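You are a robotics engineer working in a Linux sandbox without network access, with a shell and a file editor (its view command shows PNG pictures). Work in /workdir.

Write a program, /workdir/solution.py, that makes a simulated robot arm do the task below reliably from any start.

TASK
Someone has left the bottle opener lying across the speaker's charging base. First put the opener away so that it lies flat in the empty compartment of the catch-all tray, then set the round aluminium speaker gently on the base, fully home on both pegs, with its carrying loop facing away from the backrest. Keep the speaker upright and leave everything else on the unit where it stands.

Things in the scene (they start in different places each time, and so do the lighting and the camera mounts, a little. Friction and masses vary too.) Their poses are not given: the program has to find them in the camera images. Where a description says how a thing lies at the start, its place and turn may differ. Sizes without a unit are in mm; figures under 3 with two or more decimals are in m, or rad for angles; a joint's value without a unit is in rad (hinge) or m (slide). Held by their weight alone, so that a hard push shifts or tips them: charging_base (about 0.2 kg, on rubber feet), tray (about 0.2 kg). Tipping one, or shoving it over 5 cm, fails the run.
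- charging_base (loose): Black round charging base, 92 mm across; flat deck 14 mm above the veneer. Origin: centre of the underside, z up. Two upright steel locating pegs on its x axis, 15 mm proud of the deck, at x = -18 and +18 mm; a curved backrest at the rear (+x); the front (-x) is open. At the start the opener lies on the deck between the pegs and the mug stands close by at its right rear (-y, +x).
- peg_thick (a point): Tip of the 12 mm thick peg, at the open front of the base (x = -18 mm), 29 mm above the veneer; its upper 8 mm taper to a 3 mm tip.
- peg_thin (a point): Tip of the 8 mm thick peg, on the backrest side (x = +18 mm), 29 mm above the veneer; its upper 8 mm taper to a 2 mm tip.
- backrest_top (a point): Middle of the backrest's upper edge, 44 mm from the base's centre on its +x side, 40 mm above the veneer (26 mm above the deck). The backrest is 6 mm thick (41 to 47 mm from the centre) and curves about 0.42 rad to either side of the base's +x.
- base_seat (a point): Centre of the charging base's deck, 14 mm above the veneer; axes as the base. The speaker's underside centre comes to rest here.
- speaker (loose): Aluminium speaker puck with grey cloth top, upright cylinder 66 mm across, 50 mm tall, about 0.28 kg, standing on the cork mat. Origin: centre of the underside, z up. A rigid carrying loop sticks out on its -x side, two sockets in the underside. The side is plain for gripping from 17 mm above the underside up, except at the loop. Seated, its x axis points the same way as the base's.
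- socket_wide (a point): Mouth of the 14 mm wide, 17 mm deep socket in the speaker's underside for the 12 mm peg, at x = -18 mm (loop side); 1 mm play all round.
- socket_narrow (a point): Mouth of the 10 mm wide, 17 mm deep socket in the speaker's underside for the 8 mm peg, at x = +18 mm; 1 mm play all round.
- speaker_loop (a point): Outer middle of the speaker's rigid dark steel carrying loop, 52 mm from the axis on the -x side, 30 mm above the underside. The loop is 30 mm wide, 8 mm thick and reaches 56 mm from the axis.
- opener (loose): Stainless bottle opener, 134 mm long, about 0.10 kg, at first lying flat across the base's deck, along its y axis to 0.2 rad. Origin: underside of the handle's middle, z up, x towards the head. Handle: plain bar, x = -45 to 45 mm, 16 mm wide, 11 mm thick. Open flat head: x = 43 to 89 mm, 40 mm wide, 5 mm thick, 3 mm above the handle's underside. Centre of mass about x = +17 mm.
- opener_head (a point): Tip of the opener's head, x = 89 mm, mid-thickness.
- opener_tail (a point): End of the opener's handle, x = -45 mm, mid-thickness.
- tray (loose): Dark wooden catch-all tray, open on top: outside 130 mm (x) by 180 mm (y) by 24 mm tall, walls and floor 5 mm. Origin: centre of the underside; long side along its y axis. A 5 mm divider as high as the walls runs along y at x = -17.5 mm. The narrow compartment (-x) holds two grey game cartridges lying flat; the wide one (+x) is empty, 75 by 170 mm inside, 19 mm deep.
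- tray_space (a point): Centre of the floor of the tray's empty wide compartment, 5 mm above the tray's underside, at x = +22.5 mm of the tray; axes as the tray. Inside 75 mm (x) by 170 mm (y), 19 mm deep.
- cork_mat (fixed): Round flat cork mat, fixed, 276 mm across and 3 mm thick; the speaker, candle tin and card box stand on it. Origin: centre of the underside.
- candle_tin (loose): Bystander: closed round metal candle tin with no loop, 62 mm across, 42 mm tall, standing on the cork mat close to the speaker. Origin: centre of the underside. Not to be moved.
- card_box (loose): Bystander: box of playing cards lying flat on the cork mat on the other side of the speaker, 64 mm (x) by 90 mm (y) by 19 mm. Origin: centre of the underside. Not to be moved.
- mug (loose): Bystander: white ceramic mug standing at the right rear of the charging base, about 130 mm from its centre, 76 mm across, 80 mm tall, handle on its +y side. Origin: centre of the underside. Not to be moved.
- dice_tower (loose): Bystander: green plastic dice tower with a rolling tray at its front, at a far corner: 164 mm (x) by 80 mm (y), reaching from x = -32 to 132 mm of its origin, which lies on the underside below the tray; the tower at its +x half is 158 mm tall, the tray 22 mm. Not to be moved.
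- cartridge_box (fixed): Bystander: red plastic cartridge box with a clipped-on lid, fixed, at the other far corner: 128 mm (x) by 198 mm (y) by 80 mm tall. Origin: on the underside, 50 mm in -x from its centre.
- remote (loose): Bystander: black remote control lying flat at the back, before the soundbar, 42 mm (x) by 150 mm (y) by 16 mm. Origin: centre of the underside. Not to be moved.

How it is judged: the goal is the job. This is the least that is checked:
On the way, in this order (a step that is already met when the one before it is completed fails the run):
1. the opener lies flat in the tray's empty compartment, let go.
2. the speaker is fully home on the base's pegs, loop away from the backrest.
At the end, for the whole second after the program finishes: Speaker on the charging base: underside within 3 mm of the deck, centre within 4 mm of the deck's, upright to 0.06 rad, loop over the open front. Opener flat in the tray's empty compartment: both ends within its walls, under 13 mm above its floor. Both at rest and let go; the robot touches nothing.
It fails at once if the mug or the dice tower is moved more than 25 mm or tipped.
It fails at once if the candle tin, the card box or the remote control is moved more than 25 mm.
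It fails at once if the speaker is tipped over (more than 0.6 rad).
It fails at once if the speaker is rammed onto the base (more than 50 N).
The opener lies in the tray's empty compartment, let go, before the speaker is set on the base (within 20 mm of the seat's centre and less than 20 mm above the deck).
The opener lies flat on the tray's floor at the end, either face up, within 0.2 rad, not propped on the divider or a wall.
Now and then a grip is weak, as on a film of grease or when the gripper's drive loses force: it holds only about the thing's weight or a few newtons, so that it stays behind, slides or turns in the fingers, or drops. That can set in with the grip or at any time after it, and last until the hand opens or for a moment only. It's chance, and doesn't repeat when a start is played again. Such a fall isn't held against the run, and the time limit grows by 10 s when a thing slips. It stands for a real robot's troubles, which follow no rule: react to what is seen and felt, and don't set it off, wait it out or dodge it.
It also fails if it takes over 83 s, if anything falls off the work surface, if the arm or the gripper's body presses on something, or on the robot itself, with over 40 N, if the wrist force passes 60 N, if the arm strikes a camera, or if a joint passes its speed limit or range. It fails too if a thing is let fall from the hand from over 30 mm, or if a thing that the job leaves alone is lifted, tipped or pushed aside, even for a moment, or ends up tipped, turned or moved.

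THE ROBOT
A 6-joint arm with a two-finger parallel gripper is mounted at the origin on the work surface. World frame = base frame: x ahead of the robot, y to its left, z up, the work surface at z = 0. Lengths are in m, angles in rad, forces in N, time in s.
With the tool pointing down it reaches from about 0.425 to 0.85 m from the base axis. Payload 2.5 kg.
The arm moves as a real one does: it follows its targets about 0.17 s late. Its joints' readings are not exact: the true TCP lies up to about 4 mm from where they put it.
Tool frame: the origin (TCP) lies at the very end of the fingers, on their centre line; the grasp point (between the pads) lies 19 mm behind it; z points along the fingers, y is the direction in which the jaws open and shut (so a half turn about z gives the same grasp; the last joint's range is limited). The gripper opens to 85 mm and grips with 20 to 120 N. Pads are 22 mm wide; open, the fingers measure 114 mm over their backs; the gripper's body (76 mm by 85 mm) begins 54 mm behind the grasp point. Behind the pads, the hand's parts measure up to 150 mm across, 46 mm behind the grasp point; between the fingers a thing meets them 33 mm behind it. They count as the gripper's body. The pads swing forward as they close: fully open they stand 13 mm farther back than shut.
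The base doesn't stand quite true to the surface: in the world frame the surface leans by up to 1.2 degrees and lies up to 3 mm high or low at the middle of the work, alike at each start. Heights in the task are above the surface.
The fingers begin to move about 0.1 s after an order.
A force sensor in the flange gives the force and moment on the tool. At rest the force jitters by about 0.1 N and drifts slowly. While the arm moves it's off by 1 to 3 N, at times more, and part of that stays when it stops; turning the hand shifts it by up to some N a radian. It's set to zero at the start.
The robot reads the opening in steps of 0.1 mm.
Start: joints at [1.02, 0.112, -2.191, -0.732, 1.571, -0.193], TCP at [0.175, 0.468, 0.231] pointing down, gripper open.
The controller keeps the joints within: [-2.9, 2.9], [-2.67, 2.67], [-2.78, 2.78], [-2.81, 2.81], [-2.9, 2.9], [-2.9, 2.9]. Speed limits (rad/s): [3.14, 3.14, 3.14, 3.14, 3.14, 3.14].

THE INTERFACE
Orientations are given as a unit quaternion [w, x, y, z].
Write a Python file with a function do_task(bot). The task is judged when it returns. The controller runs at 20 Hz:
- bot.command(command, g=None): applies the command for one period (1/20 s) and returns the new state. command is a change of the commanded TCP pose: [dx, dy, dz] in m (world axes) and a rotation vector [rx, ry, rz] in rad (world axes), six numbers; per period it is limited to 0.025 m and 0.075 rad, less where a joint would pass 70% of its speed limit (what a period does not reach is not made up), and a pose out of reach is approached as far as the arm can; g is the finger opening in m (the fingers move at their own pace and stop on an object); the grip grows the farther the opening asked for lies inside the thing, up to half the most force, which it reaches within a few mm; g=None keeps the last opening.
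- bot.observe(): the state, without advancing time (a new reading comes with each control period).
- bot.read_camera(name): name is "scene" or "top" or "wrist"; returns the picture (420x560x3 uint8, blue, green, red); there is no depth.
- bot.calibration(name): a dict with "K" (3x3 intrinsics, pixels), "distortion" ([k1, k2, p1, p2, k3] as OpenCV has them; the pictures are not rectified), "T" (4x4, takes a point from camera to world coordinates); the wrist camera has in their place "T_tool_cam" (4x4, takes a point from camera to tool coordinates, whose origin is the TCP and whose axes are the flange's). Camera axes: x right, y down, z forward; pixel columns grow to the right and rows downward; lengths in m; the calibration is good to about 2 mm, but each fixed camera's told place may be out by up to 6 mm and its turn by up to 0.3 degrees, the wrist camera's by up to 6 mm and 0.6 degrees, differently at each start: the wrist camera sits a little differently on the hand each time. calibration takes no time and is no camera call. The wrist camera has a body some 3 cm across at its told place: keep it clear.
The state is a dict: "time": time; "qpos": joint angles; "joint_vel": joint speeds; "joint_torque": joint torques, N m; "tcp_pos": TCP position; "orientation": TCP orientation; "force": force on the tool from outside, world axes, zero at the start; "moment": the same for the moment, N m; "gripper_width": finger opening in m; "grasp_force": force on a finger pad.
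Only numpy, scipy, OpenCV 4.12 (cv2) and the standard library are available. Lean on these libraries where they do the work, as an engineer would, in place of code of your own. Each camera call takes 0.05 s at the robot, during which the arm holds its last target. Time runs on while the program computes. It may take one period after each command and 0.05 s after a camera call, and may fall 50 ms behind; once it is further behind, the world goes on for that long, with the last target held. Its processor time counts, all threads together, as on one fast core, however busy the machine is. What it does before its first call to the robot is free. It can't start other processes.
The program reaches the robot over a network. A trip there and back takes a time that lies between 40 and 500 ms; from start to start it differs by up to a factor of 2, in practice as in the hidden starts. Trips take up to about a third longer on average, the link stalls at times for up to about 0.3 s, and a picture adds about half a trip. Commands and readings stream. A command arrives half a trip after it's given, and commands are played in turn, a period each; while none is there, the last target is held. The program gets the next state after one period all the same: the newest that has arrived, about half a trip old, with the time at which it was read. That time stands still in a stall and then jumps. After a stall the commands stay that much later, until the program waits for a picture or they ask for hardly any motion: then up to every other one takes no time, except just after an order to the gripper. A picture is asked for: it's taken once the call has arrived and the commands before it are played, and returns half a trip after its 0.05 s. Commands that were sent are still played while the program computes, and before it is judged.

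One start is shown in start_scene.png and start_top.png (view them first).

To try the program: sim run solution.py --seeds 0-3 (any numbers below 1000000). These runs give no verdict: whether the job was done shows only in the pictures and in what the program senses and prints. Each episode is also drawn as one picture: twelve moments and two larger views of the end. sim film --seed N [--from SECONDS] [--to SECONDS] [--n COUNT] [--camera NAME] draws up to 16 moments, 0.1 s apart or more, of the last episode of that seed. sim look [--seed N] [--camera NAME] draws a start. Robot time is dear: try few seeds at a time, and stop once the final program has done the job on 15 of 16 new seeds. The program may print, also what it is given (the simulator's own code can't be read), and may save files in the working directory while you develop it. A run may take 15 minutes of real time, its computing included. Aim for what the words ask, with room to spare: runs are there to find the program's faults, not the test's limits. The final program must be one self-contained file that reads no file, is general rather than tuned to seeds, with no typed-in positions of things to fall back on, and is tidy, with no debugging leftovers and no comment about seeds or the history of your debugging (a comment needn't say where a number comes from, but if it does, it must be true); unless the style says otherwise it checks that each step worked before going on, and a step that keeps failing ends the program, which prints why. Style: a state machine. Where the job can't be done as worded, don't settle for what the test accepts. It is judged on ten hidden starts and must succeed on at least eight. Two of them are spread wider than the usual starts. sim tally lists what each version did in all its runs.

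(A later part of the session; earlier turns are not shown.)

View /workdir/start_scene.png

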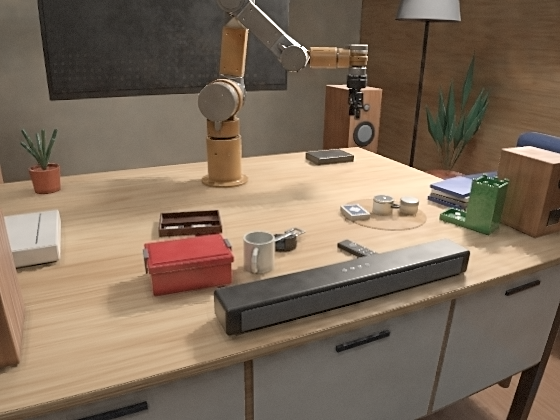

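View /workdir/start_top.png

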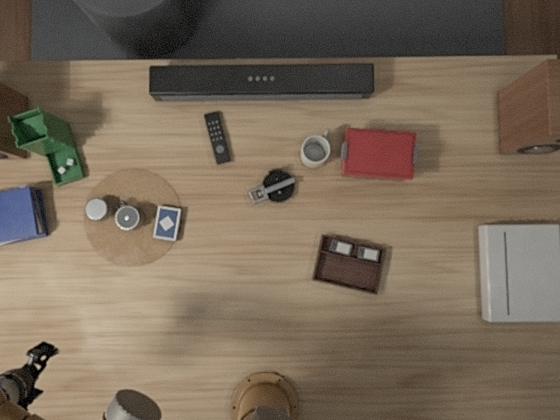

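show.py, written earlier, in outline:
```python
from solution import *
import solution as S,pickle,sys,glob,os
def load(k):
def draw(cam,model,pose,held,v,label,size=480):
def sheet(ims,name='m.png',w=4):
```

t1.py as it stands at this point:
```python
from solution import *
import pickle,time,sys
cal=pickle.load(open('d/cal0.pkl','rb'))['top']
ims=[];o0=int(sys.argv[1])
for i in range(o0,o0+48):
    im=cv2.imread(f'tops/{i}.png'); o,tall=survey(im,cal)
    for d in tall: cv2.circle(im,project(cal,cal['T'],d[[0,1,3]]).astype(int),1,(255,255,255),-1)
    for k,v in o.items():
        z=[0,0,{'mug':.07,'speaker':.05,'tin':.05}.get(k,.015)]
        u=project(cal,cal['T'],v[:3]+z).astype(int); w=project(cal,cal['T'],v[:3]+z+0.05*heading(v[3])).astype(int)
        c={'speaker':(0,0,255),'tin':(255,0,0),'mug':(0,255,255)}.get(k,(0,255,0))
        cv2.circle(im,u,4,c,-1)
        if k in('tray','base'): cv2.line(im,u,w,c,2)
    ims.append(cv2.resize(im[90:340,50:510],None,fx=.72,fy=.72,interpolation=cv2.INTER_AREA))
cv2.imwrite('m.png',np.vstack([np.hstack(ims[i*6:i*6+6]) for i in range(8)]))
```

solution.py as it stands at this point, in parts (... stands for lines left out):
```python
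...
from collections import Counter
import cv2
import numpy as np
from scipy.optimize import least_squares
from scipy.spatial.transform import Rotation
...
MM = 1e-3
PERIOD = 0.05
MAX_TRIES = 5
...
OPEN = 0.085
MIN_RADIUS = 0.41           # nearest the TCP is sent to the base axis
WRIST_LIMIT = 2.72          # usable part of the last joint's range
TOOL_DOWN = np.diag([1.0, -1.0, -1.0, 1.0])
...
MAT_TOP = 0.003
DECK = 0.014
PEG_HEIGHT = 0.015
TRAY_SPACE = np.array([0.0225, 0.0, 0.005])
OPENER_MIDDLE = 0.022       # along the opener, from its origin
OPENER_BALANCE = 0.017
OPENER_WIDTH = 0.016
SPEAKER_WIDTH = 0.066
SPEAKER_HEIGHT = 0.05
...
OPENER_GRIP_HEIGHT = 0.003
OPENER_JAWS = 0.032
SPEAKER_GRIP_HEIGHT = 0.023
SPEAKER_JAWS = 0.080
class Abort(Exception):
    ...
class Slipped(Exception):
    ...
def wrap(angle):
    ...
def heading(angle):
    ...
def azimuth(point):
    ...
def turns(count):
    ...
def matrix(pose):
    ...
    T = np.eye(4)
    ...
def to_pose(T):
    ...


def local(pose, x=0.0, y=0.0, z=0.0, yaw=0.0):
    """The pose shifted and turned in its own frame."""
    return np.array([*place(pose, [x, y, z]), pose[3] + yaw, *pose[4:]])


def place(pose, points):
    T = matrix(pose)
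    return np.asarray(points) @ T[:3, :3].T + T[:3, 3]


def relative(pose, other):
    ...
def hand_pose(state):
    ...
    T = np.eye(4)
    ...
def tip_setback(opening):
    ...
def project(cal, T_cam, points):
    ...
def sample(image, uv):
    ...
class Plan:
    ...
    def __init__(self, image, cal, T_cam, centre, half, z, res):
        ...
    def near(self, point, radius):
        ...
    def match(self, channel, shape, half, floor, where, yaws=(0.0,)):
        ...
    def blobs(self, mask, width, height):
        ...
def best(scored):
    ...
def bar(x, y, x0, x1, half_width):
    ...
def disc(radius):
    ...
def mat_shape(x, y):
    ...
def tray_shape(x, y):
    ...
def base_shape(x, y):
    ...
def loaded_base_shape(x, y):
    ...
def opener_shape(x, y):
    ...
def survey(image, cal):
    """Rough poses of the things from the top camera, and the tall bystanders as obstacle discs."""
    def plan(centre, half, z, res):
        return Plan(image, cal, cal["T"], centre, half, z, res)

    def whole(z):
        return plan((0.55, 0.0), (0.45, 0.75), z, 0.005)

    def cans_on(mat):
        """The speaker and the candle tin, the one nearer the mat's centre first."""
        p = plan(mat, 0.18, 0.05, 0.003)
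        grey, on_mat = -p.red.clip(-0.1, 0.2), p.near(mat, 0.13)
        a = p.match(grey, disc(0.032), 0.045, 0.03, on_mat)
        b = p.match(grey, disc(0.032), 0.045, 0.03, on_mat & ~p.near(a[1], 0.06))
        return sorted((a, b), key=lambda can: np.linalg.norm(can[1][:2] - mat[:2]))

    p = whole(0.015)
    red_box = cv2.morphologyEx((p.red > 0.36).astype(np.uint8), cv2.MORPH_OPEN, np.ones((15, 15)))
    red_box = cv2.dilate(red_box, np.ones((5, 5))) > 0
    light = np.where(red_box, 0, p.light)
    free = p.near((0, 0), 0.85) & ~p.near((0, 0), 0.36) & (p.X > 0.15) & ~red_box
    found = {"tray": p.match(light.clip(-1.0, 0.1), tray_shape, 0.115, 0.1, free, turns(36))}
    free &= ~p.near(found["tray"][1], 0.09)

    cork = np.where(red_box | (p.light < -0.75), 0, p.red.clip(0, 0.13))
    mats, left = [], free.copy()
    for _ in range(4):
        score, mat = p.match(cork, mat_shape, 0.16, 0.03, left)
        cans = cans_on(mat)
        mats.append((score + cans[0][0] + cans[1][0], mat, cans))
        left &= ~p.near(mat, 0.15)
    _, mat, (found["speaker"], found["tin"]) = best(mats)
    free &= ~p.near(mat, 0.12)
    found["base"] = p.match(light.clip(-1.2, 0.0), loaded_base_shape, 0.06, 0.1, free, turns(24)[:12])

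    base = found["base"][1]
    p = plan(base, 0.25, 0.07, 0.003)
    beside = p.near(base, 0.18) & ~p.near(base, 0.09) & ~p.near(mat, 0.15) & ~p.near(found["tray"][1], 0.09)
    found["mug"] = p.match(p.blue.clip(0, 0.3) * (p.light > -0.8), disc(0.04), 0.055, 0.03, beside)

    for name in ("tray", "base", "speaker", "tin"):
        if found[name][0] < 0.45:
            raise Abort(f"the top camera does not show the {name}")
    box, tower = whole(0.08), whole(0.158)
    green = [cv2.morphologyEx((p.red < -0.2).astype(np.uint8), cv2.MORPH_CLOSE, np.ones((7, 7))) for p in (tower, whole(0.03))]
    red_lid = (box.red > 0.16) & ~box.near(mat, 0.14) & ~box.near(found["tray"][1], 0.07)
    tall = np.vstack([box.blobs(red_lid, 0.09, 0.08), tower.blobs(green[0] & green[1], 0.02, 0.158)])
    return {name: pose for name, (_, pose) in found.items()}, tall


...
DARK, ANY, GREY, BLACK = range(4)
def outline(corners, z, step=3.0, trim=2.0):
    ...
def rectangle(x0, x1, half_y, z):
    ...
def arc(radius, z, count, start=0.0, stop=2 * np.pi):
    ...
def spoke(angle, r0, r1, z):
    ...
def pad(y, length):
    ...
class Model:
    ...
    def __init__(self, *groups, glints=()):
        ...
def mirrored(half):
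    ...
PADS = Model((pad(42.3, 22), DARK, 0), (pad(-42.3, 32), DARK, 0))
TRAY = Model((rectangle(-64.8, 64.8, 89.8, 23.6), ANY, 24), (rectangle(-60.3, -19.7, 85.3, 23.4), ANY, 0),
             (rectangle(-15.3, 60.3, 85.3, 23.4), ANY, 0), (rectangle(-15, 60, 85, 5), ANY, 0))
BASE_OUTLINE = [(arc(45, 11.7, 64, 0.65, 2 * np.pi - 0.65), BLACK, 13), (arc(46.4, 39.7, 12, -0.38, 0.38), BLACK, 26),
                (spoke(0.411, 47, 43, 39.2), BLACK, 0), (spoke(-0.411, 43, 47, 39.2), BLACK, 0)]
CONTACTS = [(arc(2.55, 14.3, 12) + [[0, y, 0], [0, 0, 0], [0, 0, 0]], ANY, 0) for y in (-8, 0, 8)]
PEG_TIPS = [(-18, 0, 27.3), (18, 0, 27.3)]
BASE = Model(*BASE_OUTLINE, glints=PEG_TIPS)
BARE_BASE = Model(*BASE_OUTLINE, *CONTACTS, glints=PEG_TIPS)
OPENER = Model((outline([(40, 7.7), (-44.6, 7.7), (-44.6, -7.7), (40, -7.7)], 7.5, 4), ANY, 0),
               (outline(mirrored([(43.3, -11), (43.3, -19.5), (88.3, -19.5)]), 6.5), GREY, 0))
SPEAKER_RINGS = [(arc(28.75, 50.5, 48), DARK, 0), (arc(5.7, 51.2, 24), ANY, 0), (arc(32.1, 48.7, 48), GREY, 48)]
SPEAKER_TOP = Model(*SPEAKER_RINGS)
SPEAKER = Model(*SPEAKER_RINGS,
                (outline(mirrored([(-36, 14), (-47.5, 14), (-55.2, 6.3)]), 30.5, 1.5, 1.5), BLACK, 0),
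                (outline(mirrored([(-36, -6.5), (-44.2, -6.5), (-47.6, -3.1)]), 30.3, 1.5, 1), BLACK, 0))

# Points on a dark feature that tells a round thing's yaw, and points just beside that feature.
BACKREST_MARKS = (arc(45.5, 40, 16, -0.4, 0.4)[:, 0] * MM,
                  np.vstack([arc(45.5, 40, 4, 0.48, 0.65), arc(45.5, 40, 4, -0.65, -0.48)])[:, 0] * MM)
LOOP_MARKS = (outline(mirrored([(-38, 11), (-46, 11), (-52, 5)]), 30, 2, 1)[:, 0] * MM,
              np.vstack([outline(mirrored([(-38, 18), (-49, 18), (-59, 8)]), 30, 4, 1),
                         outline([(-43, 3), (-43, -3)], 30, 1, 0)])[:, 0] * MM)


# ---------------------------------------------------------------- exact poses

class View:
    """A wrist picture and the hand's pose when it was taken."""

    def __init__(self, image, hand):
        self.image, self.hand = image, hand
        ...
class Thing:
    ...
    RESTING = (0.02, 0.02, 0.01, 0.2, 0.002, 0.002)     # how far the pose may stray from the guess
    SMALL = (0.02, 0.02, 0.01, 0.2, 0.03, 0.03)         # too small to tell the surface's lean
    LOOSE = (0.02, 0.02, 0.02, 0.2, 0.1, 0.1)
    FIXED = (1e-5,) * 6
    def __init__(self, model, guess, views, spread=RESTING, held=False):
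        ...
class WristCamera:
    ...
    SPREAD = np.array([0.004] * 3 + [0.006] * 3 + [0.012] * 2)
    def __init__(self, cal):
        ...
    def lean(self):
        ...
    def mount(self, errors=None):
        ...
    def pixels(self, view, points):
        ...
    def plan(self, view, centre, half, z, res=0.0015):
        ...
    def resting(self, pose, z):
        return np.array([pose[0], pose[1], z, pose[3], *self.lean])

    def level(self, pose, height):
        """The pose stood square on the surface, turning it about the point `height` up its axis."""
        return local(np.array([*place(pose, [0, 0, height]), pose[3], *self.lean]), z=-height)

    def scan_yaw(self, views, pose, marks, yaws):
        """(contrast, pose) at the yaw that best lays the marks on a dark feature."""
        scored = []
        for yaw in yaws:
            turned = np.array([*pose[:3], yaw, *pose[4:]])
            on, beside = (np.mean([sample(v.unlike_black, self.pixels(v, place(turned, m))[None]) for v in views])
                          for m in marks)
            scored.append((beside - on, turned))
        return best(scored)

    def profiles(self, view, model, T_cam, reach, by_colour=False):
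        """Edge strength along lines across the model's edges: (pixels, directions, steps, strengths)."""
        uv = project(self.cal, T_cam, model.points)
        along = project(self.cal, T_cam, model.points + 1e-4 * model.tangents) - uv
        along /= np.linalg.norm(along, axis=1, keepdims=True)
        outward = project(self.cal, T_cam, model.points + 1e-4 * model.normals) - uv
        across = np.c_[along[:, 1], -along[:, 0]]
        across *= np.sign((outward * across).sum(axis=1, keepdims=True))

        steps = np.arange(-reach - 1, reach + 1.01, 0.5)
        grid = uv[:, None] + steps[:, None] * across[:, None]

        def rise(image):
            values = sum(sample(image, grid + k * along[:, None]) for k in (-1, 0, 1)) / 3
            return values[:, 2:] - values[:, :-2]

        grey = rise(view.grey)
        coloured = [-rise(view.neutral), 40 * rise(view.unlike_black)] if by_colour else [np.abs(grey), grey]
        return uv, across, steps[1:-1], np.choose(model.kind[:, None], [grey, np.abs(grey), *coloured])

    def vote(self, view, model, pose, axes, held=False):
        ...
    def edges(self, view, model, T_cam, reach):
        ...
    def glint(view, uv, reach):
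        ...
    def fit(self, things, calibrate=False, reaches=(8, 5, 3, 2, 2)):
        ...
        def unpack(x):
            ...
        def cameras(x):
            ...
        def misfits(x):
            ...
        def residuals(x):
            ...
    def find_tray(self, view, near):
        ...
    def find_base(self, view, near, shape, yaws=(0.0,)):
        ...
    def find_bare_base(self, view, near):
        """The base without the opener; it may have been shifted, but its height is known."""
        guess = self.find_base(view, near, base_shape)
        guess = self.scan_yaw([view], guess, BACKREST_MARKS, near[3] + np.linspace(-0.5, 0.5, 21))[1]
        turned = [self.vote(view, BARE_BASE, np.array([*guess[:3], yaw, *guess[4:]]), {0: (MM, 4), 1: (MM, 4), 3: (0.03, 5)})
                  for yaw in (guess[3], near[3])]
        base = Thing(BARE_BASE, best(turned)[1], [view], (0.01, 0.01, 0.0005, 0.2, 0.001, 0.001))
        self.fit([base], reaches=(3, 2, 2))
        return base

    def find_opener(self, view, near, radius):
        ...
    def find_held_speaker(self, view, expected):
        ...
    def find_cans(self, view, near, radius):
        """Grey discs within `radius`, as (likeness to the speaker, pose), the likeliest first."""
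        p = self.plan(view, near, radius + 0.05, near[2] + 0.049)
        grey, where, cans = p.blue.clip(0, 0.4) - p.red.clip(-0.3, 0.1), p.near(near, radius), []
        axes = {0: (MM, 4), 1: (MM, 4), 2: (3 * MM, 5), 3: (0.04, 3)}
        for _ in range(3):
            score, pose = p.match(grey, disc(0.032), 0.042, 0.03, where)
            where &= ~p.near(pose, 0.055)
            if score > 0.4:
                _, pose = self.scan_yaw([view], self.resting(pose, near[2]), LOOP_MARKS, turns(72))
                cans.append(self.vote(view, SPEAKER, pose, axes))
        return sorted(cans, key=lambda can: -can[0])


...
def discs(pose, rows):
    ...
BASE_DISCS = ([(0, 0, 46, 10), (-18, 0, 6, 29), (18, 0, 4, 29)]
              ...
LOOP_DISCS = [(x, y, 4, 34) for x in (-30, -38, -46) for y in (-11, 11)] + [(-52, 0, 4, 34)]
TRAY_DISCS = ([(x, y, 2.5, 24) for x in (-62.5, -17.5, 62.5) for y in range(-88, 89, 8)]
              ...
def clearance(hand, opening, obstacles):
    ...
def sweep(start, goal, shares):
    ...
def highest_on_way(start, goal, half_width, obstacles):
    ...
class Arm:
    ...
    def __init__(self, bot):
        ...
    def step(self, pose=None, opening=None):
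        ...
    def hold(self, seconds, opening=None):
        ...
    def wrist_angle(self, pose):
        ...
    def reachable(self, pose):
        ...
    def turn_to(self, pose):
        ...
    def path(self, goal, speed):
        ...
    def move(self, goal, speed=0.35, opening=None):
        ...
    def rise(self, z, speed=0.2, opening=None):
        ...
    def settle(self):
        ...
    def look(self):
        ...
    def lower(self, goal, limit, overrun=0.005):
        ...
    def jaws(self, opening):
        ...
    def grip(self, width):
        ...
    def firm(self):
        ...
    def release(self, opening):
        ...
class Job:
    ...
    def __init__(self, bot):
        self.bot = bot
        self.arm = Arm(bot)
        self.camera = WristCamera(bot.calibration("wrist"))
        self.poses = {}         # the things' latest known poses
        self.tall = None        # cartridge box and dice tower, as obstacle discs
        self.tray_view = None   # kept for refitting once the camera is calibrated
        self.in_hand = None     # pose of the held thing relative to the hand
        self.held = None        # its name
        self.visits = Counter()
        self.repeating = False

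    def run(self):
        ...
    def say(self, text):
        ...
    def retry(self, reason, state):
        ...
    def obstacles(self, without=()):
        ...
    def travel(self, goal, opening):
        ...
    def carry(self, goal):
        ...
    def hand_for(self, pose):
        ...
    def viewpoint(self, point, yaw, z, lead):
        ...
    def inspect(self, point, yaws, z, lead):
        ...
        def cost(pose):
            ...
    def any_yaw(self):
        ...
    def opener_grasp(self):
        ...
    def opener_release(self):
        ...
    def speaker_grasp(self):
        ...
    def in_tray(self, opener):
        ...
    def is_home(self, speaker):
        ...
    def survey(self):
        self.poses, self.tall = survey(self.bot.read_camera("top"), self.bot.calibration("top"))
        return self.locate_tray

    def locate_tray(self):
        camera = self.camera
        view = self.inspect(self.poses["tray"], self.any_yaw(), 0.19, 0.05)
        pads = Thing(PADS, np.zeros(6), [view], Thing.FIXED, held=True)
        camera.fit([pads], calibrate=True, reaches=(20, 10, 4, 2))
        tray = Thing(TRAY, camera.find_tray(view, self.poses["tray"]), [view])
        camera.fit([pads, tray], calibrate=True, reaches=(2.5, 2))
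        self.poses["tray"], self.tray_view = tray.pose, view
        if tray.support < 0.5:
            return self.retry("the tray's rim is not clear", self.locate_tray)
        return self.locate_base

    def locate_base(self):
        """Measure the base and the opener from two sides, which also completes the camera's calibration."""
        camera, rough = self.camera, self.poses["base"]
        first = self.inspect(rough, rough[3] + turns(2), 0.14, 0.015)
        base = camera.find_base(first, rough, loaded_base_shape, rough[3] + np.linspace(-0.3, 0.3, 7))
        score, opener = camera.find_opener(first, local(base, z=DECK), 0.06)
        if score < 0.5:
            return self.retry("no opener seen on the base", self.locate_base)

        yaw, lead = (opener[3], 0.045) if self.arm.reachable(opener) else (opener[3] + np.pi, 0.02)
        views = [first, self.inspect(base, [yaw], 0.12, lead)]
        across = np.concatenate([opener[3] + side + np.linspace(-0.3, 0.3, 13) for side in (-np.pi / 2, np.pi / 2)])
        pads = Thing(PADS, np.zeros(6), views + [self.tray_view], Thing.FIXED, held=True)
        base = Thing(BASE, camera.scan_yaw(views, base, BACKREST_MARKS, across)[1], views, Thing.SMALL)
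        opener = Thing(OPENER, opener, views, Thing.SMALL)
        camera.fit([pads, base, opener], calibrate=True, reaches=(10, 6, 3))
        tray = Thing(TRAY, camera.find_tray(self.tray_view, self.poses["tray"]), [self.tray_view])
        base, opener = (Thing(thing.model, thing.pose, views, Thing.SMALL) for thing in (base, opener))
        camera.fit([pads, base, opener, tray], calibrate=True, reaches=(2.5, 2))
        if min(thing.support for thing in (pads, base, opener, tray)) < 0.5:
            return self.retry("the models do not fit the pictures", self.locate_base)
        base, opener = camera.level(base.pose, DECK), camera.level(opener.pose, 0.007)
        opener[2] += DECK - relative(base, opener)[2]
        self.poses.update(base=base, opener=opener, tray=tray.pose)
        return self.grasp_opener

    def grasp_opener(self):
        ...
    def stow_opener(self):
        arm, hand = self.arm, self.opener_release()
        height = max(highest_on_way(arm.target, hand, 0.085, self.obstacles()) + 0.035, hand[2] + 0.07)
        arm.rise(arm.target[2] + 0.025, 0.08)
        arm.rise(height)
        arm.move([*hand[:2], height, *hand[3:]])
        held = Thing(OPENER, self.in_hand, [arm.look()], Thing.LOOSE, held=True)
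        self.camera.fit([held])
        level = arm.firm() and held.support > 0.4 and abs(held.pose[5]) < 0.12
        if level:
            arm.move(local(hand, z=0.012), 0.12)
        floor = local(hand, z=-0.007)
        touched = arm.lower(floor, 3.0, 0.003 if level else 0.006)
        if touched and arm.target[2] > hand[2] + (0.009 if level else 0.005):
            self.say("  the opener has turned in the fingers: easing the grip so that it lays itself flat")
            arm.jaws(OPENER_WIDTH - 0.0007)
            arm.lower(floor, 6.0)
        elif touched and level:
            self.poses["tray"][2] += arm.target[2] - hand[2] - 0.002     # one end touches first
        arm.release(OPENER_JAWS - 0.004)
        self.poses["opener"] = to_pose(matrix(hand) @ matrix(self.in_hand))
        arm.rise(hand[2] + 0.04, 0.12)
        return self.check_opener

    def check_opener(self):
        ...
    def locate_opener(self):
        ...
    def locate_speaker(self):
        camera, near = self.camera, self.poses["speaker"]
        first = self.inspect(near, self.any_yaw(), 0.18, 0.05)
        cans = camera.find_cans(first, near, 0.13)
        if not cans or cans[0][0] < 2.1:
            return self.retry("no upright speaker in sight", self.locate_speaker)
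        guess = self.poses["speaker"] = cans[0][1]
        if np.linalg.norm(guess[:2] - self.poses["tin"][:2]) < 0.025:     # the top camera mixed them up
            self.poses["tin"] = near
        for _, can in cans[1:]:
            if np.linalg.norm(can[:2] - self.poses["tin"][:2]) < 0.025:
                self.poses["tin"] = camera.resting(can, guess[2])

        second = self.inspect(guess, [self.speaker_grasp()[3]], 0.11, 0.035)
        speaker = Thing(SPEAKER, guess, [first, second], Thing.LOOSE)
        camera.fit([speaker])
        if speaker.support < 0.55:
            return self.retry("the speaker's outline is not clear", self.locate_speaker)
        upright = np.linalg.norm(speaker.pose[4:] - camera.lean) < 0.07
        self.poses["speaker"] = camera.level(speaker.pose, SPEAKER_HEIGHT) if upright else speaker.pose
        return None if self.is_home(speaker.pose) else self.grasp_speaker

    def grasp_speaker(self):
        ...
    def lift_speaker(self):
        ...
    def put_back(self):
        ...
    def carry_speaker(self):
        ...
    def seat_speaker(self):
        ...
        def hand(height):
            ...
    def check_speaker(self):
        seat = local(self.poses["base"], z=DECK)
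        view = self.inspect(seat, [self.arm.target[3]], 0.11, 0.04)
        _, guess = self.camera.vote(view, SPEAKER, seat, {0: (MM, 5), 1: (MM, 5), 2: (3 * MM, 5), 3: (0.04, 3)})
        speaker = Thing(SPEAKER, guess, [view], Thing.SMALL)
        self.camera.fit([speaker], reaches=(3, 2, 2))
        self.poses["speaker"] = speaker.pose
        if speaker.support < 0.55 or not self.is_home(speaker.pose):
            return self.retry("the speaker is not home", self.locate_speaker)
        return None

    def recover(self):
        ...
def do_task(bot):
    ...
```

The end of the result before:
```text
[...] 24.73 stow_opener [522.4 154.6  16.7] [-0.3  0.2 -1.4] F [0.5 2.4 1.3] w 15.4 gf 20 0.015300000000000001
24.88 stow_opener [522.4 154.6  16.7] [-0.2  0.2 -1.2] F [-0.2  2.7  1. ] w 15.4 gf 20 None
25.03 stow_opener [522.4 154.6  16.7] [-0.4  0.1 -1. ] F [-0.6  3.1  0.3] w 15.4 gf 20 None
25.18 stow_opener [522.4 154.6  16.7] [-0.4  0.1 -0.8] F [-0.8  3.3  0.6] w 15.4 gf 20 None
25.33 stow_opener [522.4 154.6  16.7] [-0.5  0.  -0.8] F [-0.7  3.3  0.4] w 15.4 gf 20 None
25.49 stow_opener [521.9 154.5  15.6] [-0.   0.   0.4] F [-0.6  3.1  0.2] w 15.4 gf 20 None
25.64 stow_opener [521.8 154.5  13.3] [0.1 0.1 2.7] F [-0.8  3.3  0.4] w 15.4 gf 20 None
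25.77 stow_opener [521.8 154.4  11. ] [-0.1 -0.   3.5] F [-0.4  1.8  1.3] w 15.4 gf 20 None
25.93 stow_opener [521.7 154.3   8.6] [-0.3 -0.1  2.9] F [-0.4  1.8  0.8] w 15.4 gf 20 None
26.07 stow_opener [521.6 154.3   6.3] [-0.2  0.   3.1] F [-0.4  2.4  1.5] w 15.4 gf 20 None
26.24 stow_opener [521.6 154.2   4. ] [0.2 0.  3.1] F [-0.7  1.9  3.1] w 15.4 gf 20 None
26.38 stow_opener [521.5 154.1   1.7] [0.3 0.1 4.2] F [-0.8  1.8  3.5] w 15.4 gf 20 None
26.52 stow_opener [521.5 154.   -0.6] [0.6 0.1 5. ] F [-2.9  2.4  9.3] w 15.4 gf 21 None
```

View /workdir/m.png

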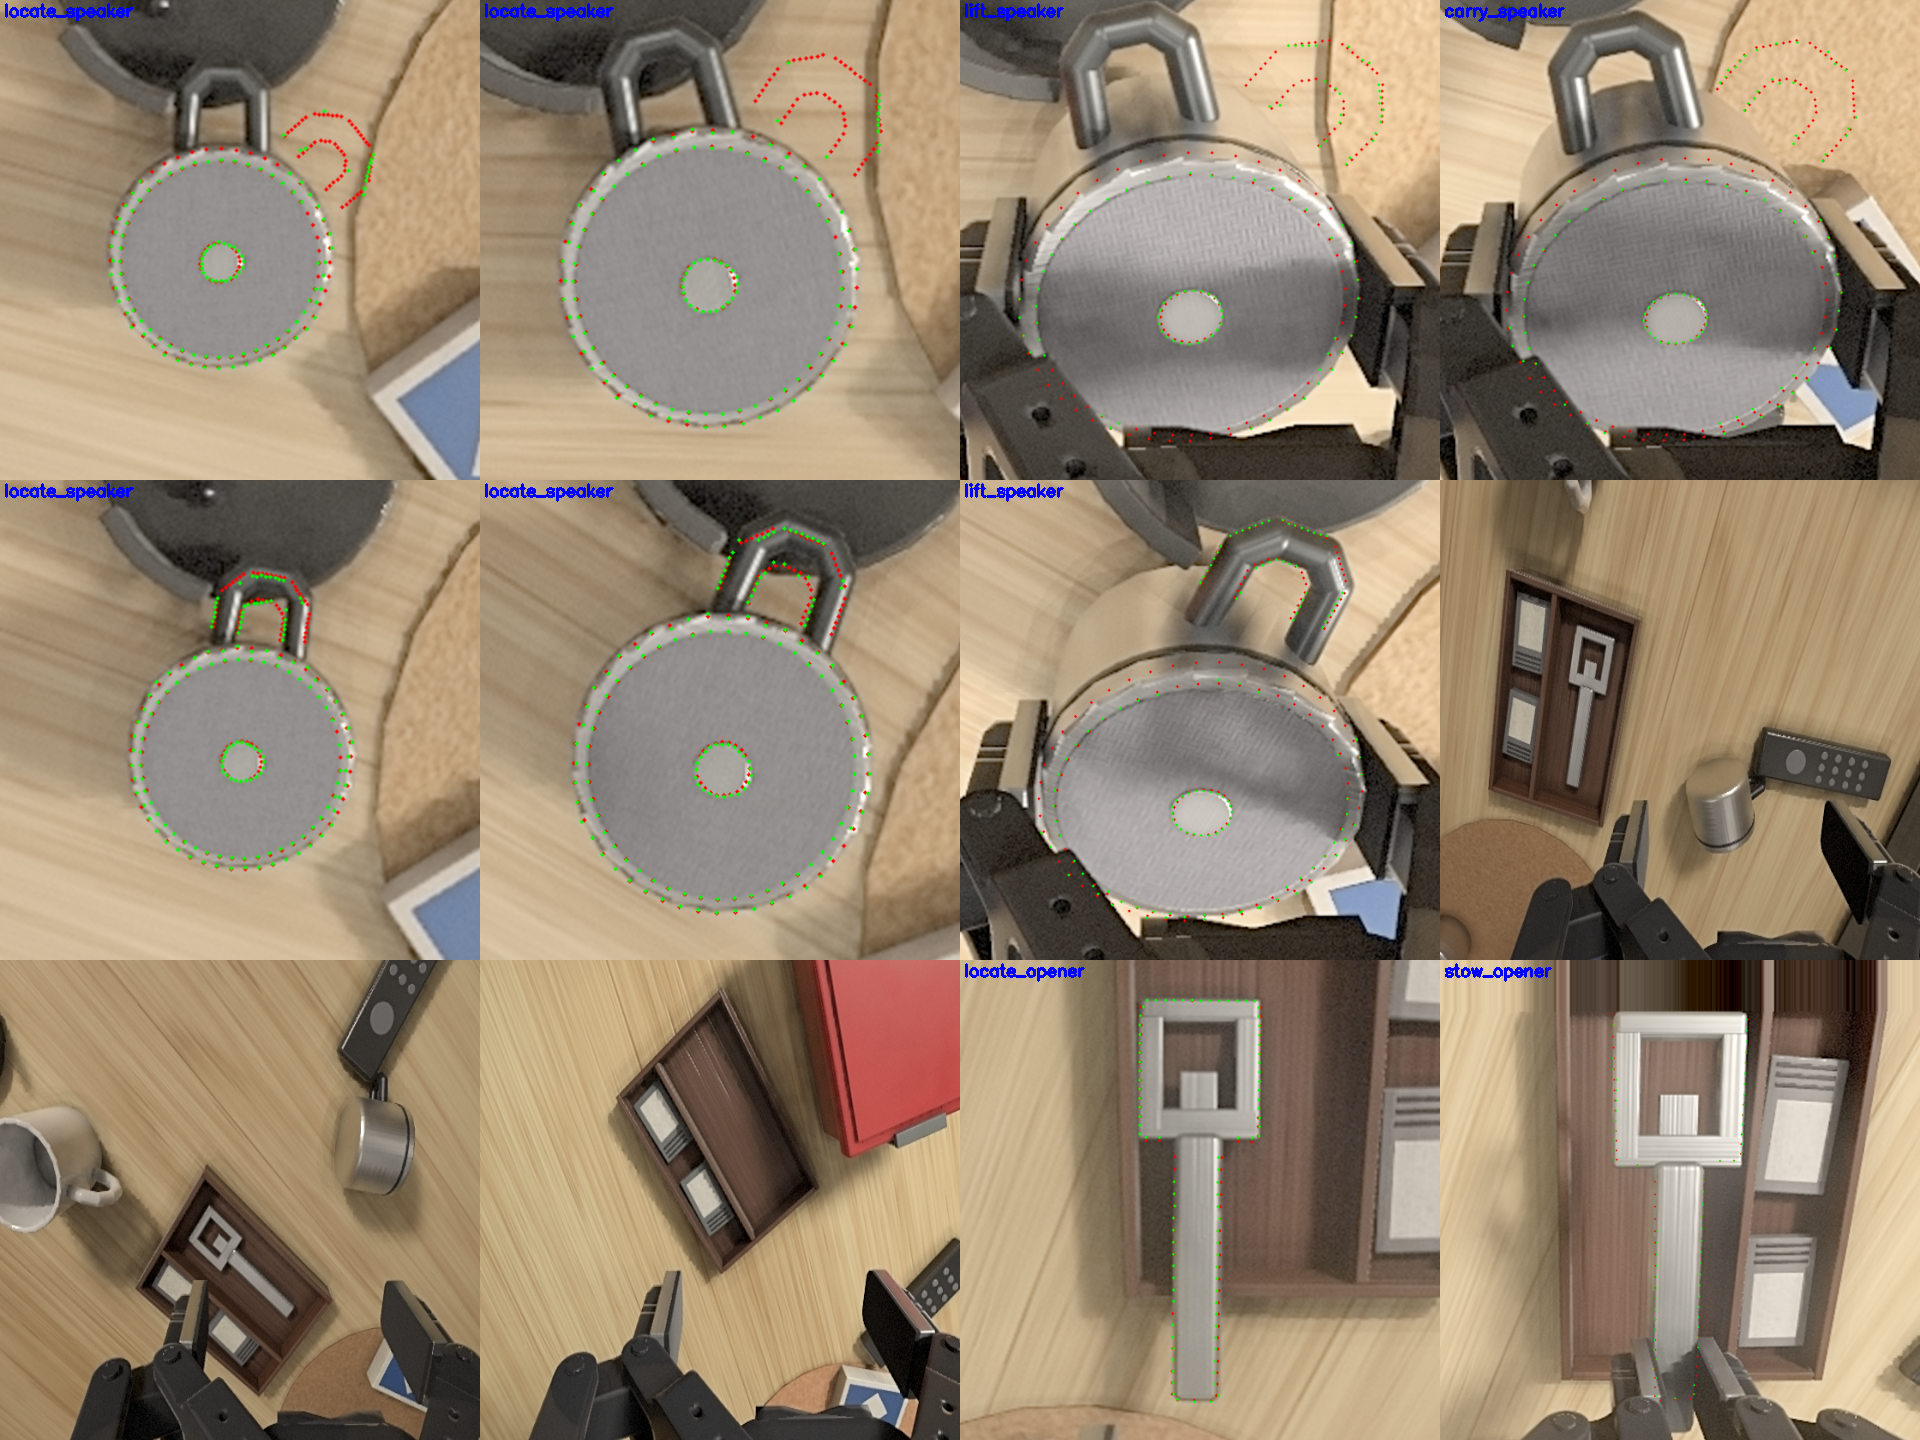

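```bash
cd /workdir; python3 - <<'E'
s=open('solution.py').read()
def rep(a,b,n=1):
    global s
    assert s.count(a)==n,(s.count(a),a)
    s=s.replace(a,b)
rep('''    green = [cv2.morphologyEx((p.red < -0.2).astype(np.uint8), cv2.MORPH_CLOSE, np.ones((7, 7))) for p in (tower, whole(0.03))]
''','')
rep("tower.blobs(green[0] & green[1], 0.02, 0.158)","tower.blobs(green(tower) & green(whole(0.03)), 0.02, 0.158)")
rep('''    p = whole(0.015)
''','''    def green(p):
        mask = (p.red < -0.2) & (p.blue + p.red < 0.15)
        return cv2.morphologyEx(mask.astype(np.uint8), cv2.MORPH_CLOSE, np.ones((7, 7)))

    p = whole(0.015)
''')
a=s.index("SPEAKER_TOP = Model("); b=s.index("# ---------------------------------------------------------------- exact poses")
s=s[:a]+'''LOOP_OUTLINE = [(outline(mirrored([(-36, 14), (-47.5, 14), (-55.2, 6.3)]), 30.5, 1.5, 1.5), BLACK, 0),
                (outline(mirrored([(-36, -6.5), (-44.2, -6.5), (-47.6, -3.1)]), 30.3, 1.5, 1), BLACK, 0)]
SPEAKER_TOP = Model(*SPEAKER_RINGS)
LOOP = Model(*LOOP_OUTLINE)
SPEAKER = Model(*SPEAKER_RINGS, *LOOP_OUTLINE)

# Points on top of the backrest, and points just beyond its ends.
BACKREST_MARKS = (arc(45.5, 40, 16, -0.4, 0.4)[:, 0] * MM,
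                  np.vstack([arc(45.5, 40, 4, 0.48, 0.65), arc(45.5, 40, 4, -0.65, -0.48)])[:, 0] * MM)


'''+s[b:]
a=s.index("    def scan_yaw("); b=s.index("    def profiles(")
s=s[:a]+'''    def face_backrest(self, views, base, yaws):
        """The base turned to the yaw at which its backrest best stands out, black against the veneer."""
        scored = []
        for yaw in yaws:
            pose = turned(base, yaw)
            on, beside = (np.mean([sample(v.unlike_black, self.pixels(v, place(pose, marks))[None]) for v in views])
                          for marks in BACKREST_MARKS)
            scored.append((beside - on, pose))
        return best(scored)[1]

'''+s[b:]
rep('''def place(pose''','''def turned(pose, yaw):
    return np.array([*pose[:3], yaw, *pose[4:]])


def place(pose''')
rep('''        guess = self.scan_yaw([view], guess, BACKREST_MARKS, near[3] + np.linspace(-0.5, 0.5, 21))[1]
        turned = [self.vote(view, BARE_BASE, np.array([*guess[:3], yaw, *guess[4:]]), {0: (MM, 4), 1: (MM, 4), 3: (0.03, 5)})
                  for yaw in (guess[3], near[3])]
        base = Thing(BARE_BASE, best(turned)[1], [view],''','''        axes = {0: (MM, 4), 1: (MM, 4), 3: (0.03, 4)}
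        votes = [self.vote(view, BARE_BASE, turned(guess, near[3] + turn), axes) for turn in np.linspace(-0.6, 0.6, 7)]
        base = Thing(BARE_BASE, best(votes)[1], [view],''')
rep("camera.scan_yaw(views, base, BACKREST_MARKS, across)[1]","camera.face_backrest(views, base, across)")
rep('''        axes = {0: (MM, 4), 1: (MM, 4), 2: (3 * MM, 5), 3: (0.04, 3)}
''','')
rep('''                _, pose = self.scan_yaw([view], self.resting(pose, near[2]), LOOP_MARKS, turns(72))
                cans.append(self.vote(view, SPEAKER, pose, axes))
''','''                _, pose = self.vote(view, SPEAKER_TOP, self.resting(pose, near[2]), {0: (MM, 5), 1: (MM, 5), 2: (3 * MM, 5)})
                axes = {0: (MM, 1), 1: (MM, 1), 3: (0.03, 4)}
                _, pose = best([self.vote(view, LOOP, turned(pose, yaw), axes) for yaw in turns(32)])
                cans.append(self.vote(view, SPEAKER, pose, {0: (MM, 2), 1: (MM, 2), 2: (3 * MM, 2), 3: (0.03, 2)}))
''')
rep('''        upright = np.linalg.norm(speaker.pose[4:] - camera.lean) < 0.07
        self.poses["speaker"] = camera.level(speaker.pose, SPEAKER_HEIGHT) if upright else speaker.pose
''','''        self.poses["speaker"] = speaker.pose
''')
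rep('''        camera.fit([speaker])
        if speaker.support < 0.55:''','''        camera.fit([speaker], reaches=(5, 3, 2))
        if np.linalg.norm(speaker.pose[4:] - camera.lean) < 0.15:       # not propped up on anything
            speaker = Thing(SPEAKER, camera.level(speaker.pose, SPEAKER_HEIGHT), speaker.views)
            camera.fit([speaker], reaches=(3, 2, 2))
        if speaker.support < 0.6:''')
rep("arm.lower(floor, 6.0)","arm.lower(floor, 6.0, 0.003)")
# the start picture joins the pads' calibration
rep('''self.bot.calibration("top"))
''','''self.bot.calibration("top"))
        self.start_view = View(self.bot.read_camera("wrist"), self.arm.target)
''')
rep("pads = Thing(PADS, np.zeros(6), [view], Thing.FIXED","pads = Thing(PADS, np.zeros(6), [self.start_view, view], Thing.FIXED")
rep("views + [self.tray_view], Thing.FIXED","views + [self.start_view, self.tray_view], Thing.FIXED")
rep("        self.tray_view = None ","        self.start_view = None  # shows the pads against another background\n        self.tray_view = None ")
open('solution.py','w').write(s)
E
cat > t12.py <<'E'
from show import *
import time
for k in sorted(glob.glob('d/r*.pkl'))[2:]:
    R=load(k); o=survey(R['pics'][0][2],R['cal']['top'])[0]; cam=WristCamera(R['cal']['wrist']); base=None
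    for f in R['fits']:
        cam.errors=f[9]
        if f[1]=='BASE' and f[0]=='locate_base': base=cam.level(f[4],DECK)
        if f[1]=='SPEAKER' and not f[5]:
            near=f[4]+[.005,.005,-.003,0,0,0]; t0=time.process_time(); V=[View(*v) for v in f[7]]; c=cam.find_cans(V[0],near,0.13)
            print(k[2:8],f[0][:5],[(round(float(c),1),round(float(np.linalg.norm((p-f[4])[:2]))*1e3),round(float(wrap(p[3]-f[4][3])),2)) for c,p in c],'%.2f'%(time.process_time()-t0),end=' ')
            t=Thing(SPEAKER,c[0][1],V,Thing.LOOSE); cam.fit([t],reaches=(5,3,2)); tilt=t.pose[4:]-cam.lean; t=Thing(SPEAKER,cam.level(t.pose,.05),V); cam.fit([t],reaches=(3,2,2)); print(tilt*1e3,np.r_[(t.pose-f[4])[:3],wrap(t.pose[3]-f[4][3])]*1e3,'%.2f'%t.support)
        if f[1]=='BARE_BASE':
            t=cam.find_bare_base(View(*f[7][0]),base+[.003,0,0,.3,0,0]); print('      bare',(t.pose-f[4])[:4]*1e3,'%.2f'%t.support)
E
OMP_NUM_THREADS=1 python3 t12.py; python3 t1.py 0
```

View /workdir/m.png

```text
r23586 locat [(4.8, 1, 0.01), (1.8, 94, -0.05), (1.5, 94, -0.45)] 0.14 [ 5.2 -4.9] [ 0.1 -0.1  0.4 -2.1] 0.94
r23586 check [(3.8, 0, 0.0), (1.4, 126, 2.46)] 0.11 [3.6 5.5] [ 0.4 -0.6  1.  -7.5] 0.90
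r23728 locat [(4.2, 1, 0.01), (1.7, 86, -2.58), (1.7, 100, -1.17)] 0.10 [-17.1  -0.8] [-0.8  0.5  0.8  9.7] 0.90
r23728 check [(2.8, 1, 0.02), (1.5, 120, -3.01), (1.5, 136, 3.07)] 0.09 [-20.8  18.1] [0.6 0.5 1.3 5.5] 0.92
r23738 locat [(4.0, 2, -0.0), (1.7, 101, 0.31), (1.5, 90, 1.88)] 0.10 [ 0.2 40.8] [ 1.6 -0.3  1.6 -3.3] 0.77
r23738 check [(3.5, 1, -0.02), (1.1, 102, 1.49)] 0.07 [-17.3  18.9] [ 0.8 -0.2  1.8 -3.8] 0.77
r23743 locat [(3.6, 1, 0.01), (2.3, 119, -1.47), (1.6, 105, 2.86)] 0.10 [-6.5 -4.2] [-1.2 -0.4  0.8 11.5] 0.90
r24067 locat [(3.4, 2, 0.0), (2.2, 118, -1.54), (1.7, 104, 2.83)] 0.15 [-12.6 -15.2] [-0.6  0.4  0.5  2.8] 0.90
r24068 locat [(4.6, 1, -0.01), (1.9, 92, -0.65), (1.8, 84, -1.91)] 0.09 [-20.1  -1.8] [-0.   0.9  0.2 -8.3] 0.76
r24068 locat [(4.0, 0, -0.01), (2.0, 94, 1.59), (1.7, 90, -0.01)] 0.10 [  7.6 -11.1] [-0.5 -0.1 -0.1 -5. ] 0.85
r24068 locat [(4.2, 1, 0.0), (1.7, 99, 2.54), (1.7, 99, -3.02)] 0.09 [0.7 1.2] [-0.1 -0.  -0.1 -1.8] 0.87
r24126 locat [(4.2, 2, -0.02), (2.1, 98, 0.43), (1.8, 92, 2.26)] 0.09 [14.1 26.5] [ 1.1 -0.7  0.8 -6.2] 0.80
      bare [-0. -0. -0.  0.] 1.02
r24126 check [(3.6, 0, -0.02), (1.2, 109, 1.52)] 0.06 [-2.5 15.6] [ 0.5 -0.   0.3  0. ] 0.87
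r24128 locat [(3.5, 1, 0.0), (2.2, 116, -1.57), (1.5, 106, -0.98)] 0.09 [-11.2 -15. ] [-0.6  0.3  0.5  3.3] 0.88
      bare [ 0.   0.   0.  -0.1] 0.98
r24128 check [(3.8, 1, 0.01), (1.2, 110, 1.36)] 0.06 [-14.8   3.1] [0.2 0.2 0.1 2.4] 0.80
r24129 locat [(4.4, 2, -0.0), (1.9, 91, -0.64), (1.8, 87, -1.68)] 0.09 [-18.6   0.1] [ 0.   0.8  0.1 -7.3] 0.74
      bare [-0.  0.  0. -0.] 1.01
r24129 check [(3.8, 1, -0.02), (1.2, 117, 1.41)] 0.06 [16.5 19. ] [ 0.6 -0.7  0.6 -5.6] 0.85
r24133 locat [(4.8, 2, 0.02), (1.8, 105, 1.33), (1.6, 90, -1.13)] 0.09 [23.3 21.9] [ 1.  -1.   0.8  0.5] 0.86
      bare [-0.   0.   0.  -1.6] 0.91
r24133 check [(4.4, 1, -0.0), (0.9, 110, 0.84)] 0.07 [-42.9   3.5] [0.2 1.4 0.5 9. ] 0.89
r24330 locat [(4.2, 1, 0.01), (1.9, 96, -1.05), (1.7, 99, -1.17)] 0.09 [-4.9 -5.4] [-0.2  0.2  0.1 -1.7] 0.84
r24336 locat [(2.9, 2, -0.03), (1.8, 93, -2.78), (1.4, 96, 0.41)] 0.10 [-11.7 -33.5] [ -1.5   0.7   0.2 -15.5] 0.74
      bare [-0.   0.   0.   0.2] 0.97
r24336 check [(3.1, 1, 0.01), (1.6, 121, 1.82), (1.5, 127, 2.2)] 0.09 [-10.5 -14.8] [-0.4  0.2 -0.3  1.1] 0.73
r24340 locat [(4.3, 2, -0.0), (1.8, 99, -2.04), (1.7, 99, -2.22)] 0.09 [-10.3   5.7] [ 0.3  0.4  0.2 -4.7] 0.87
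r24340 locat [(4.6, 1, -0.01), (1.7, 94, 2.03), (1.2, 100, -0.26)] 0.09 [32.6 12. ] [  0.3  -1.5   0.6 -13.8] 0.89
      bare [ 0.   0.  -0.  -0.1] 0.96
r24340 check [(3.9, 1, 0.0), (1.6, 129, 2.31), (1.2, 123, -1.25)] 0.09 [-5.8 19.5] [0.7 0.3 0.3 1.9] 0.87
r24360 locat [(5.1, 1, 0.01), (1.9, 96, 0.85), (1.8, 85, -0.58)] 0.09 [ 20.8 -14.2] [-0.7 -0.9 -0.1  9.8] 0.94
r24360 locat [(3.1, 2, 0.68), (1.9, 106, -2.28), (1.8, 137, -2.15)] 0.15 [ 14.6 -33.7] [ -2.1  -1.1   1.  683.5] 0.70
      bare [-0. -0. -0. -0.] 0.96
      bare [-0.  -0.  -0.2  0.3] 0.94
r24360 locat [(3.2, 7, -0.0), (1.9, 105, -3.06), (1.7, 132, -2.81)] 0.13 [ -0.1 -16.3] [-6.8 -0.9  2.2 -0. ] 0.77
      bare [-0.  -0.  -0.2  0. ] 1.00
r24360 check [(4.4, 0, -0.01), (1.5, 137, -1.7), (1.3, 111, 1.53)] 0.09 [4.1 6.2] [ 0.2 -0.3  0.3 -2.3] 0.89
```

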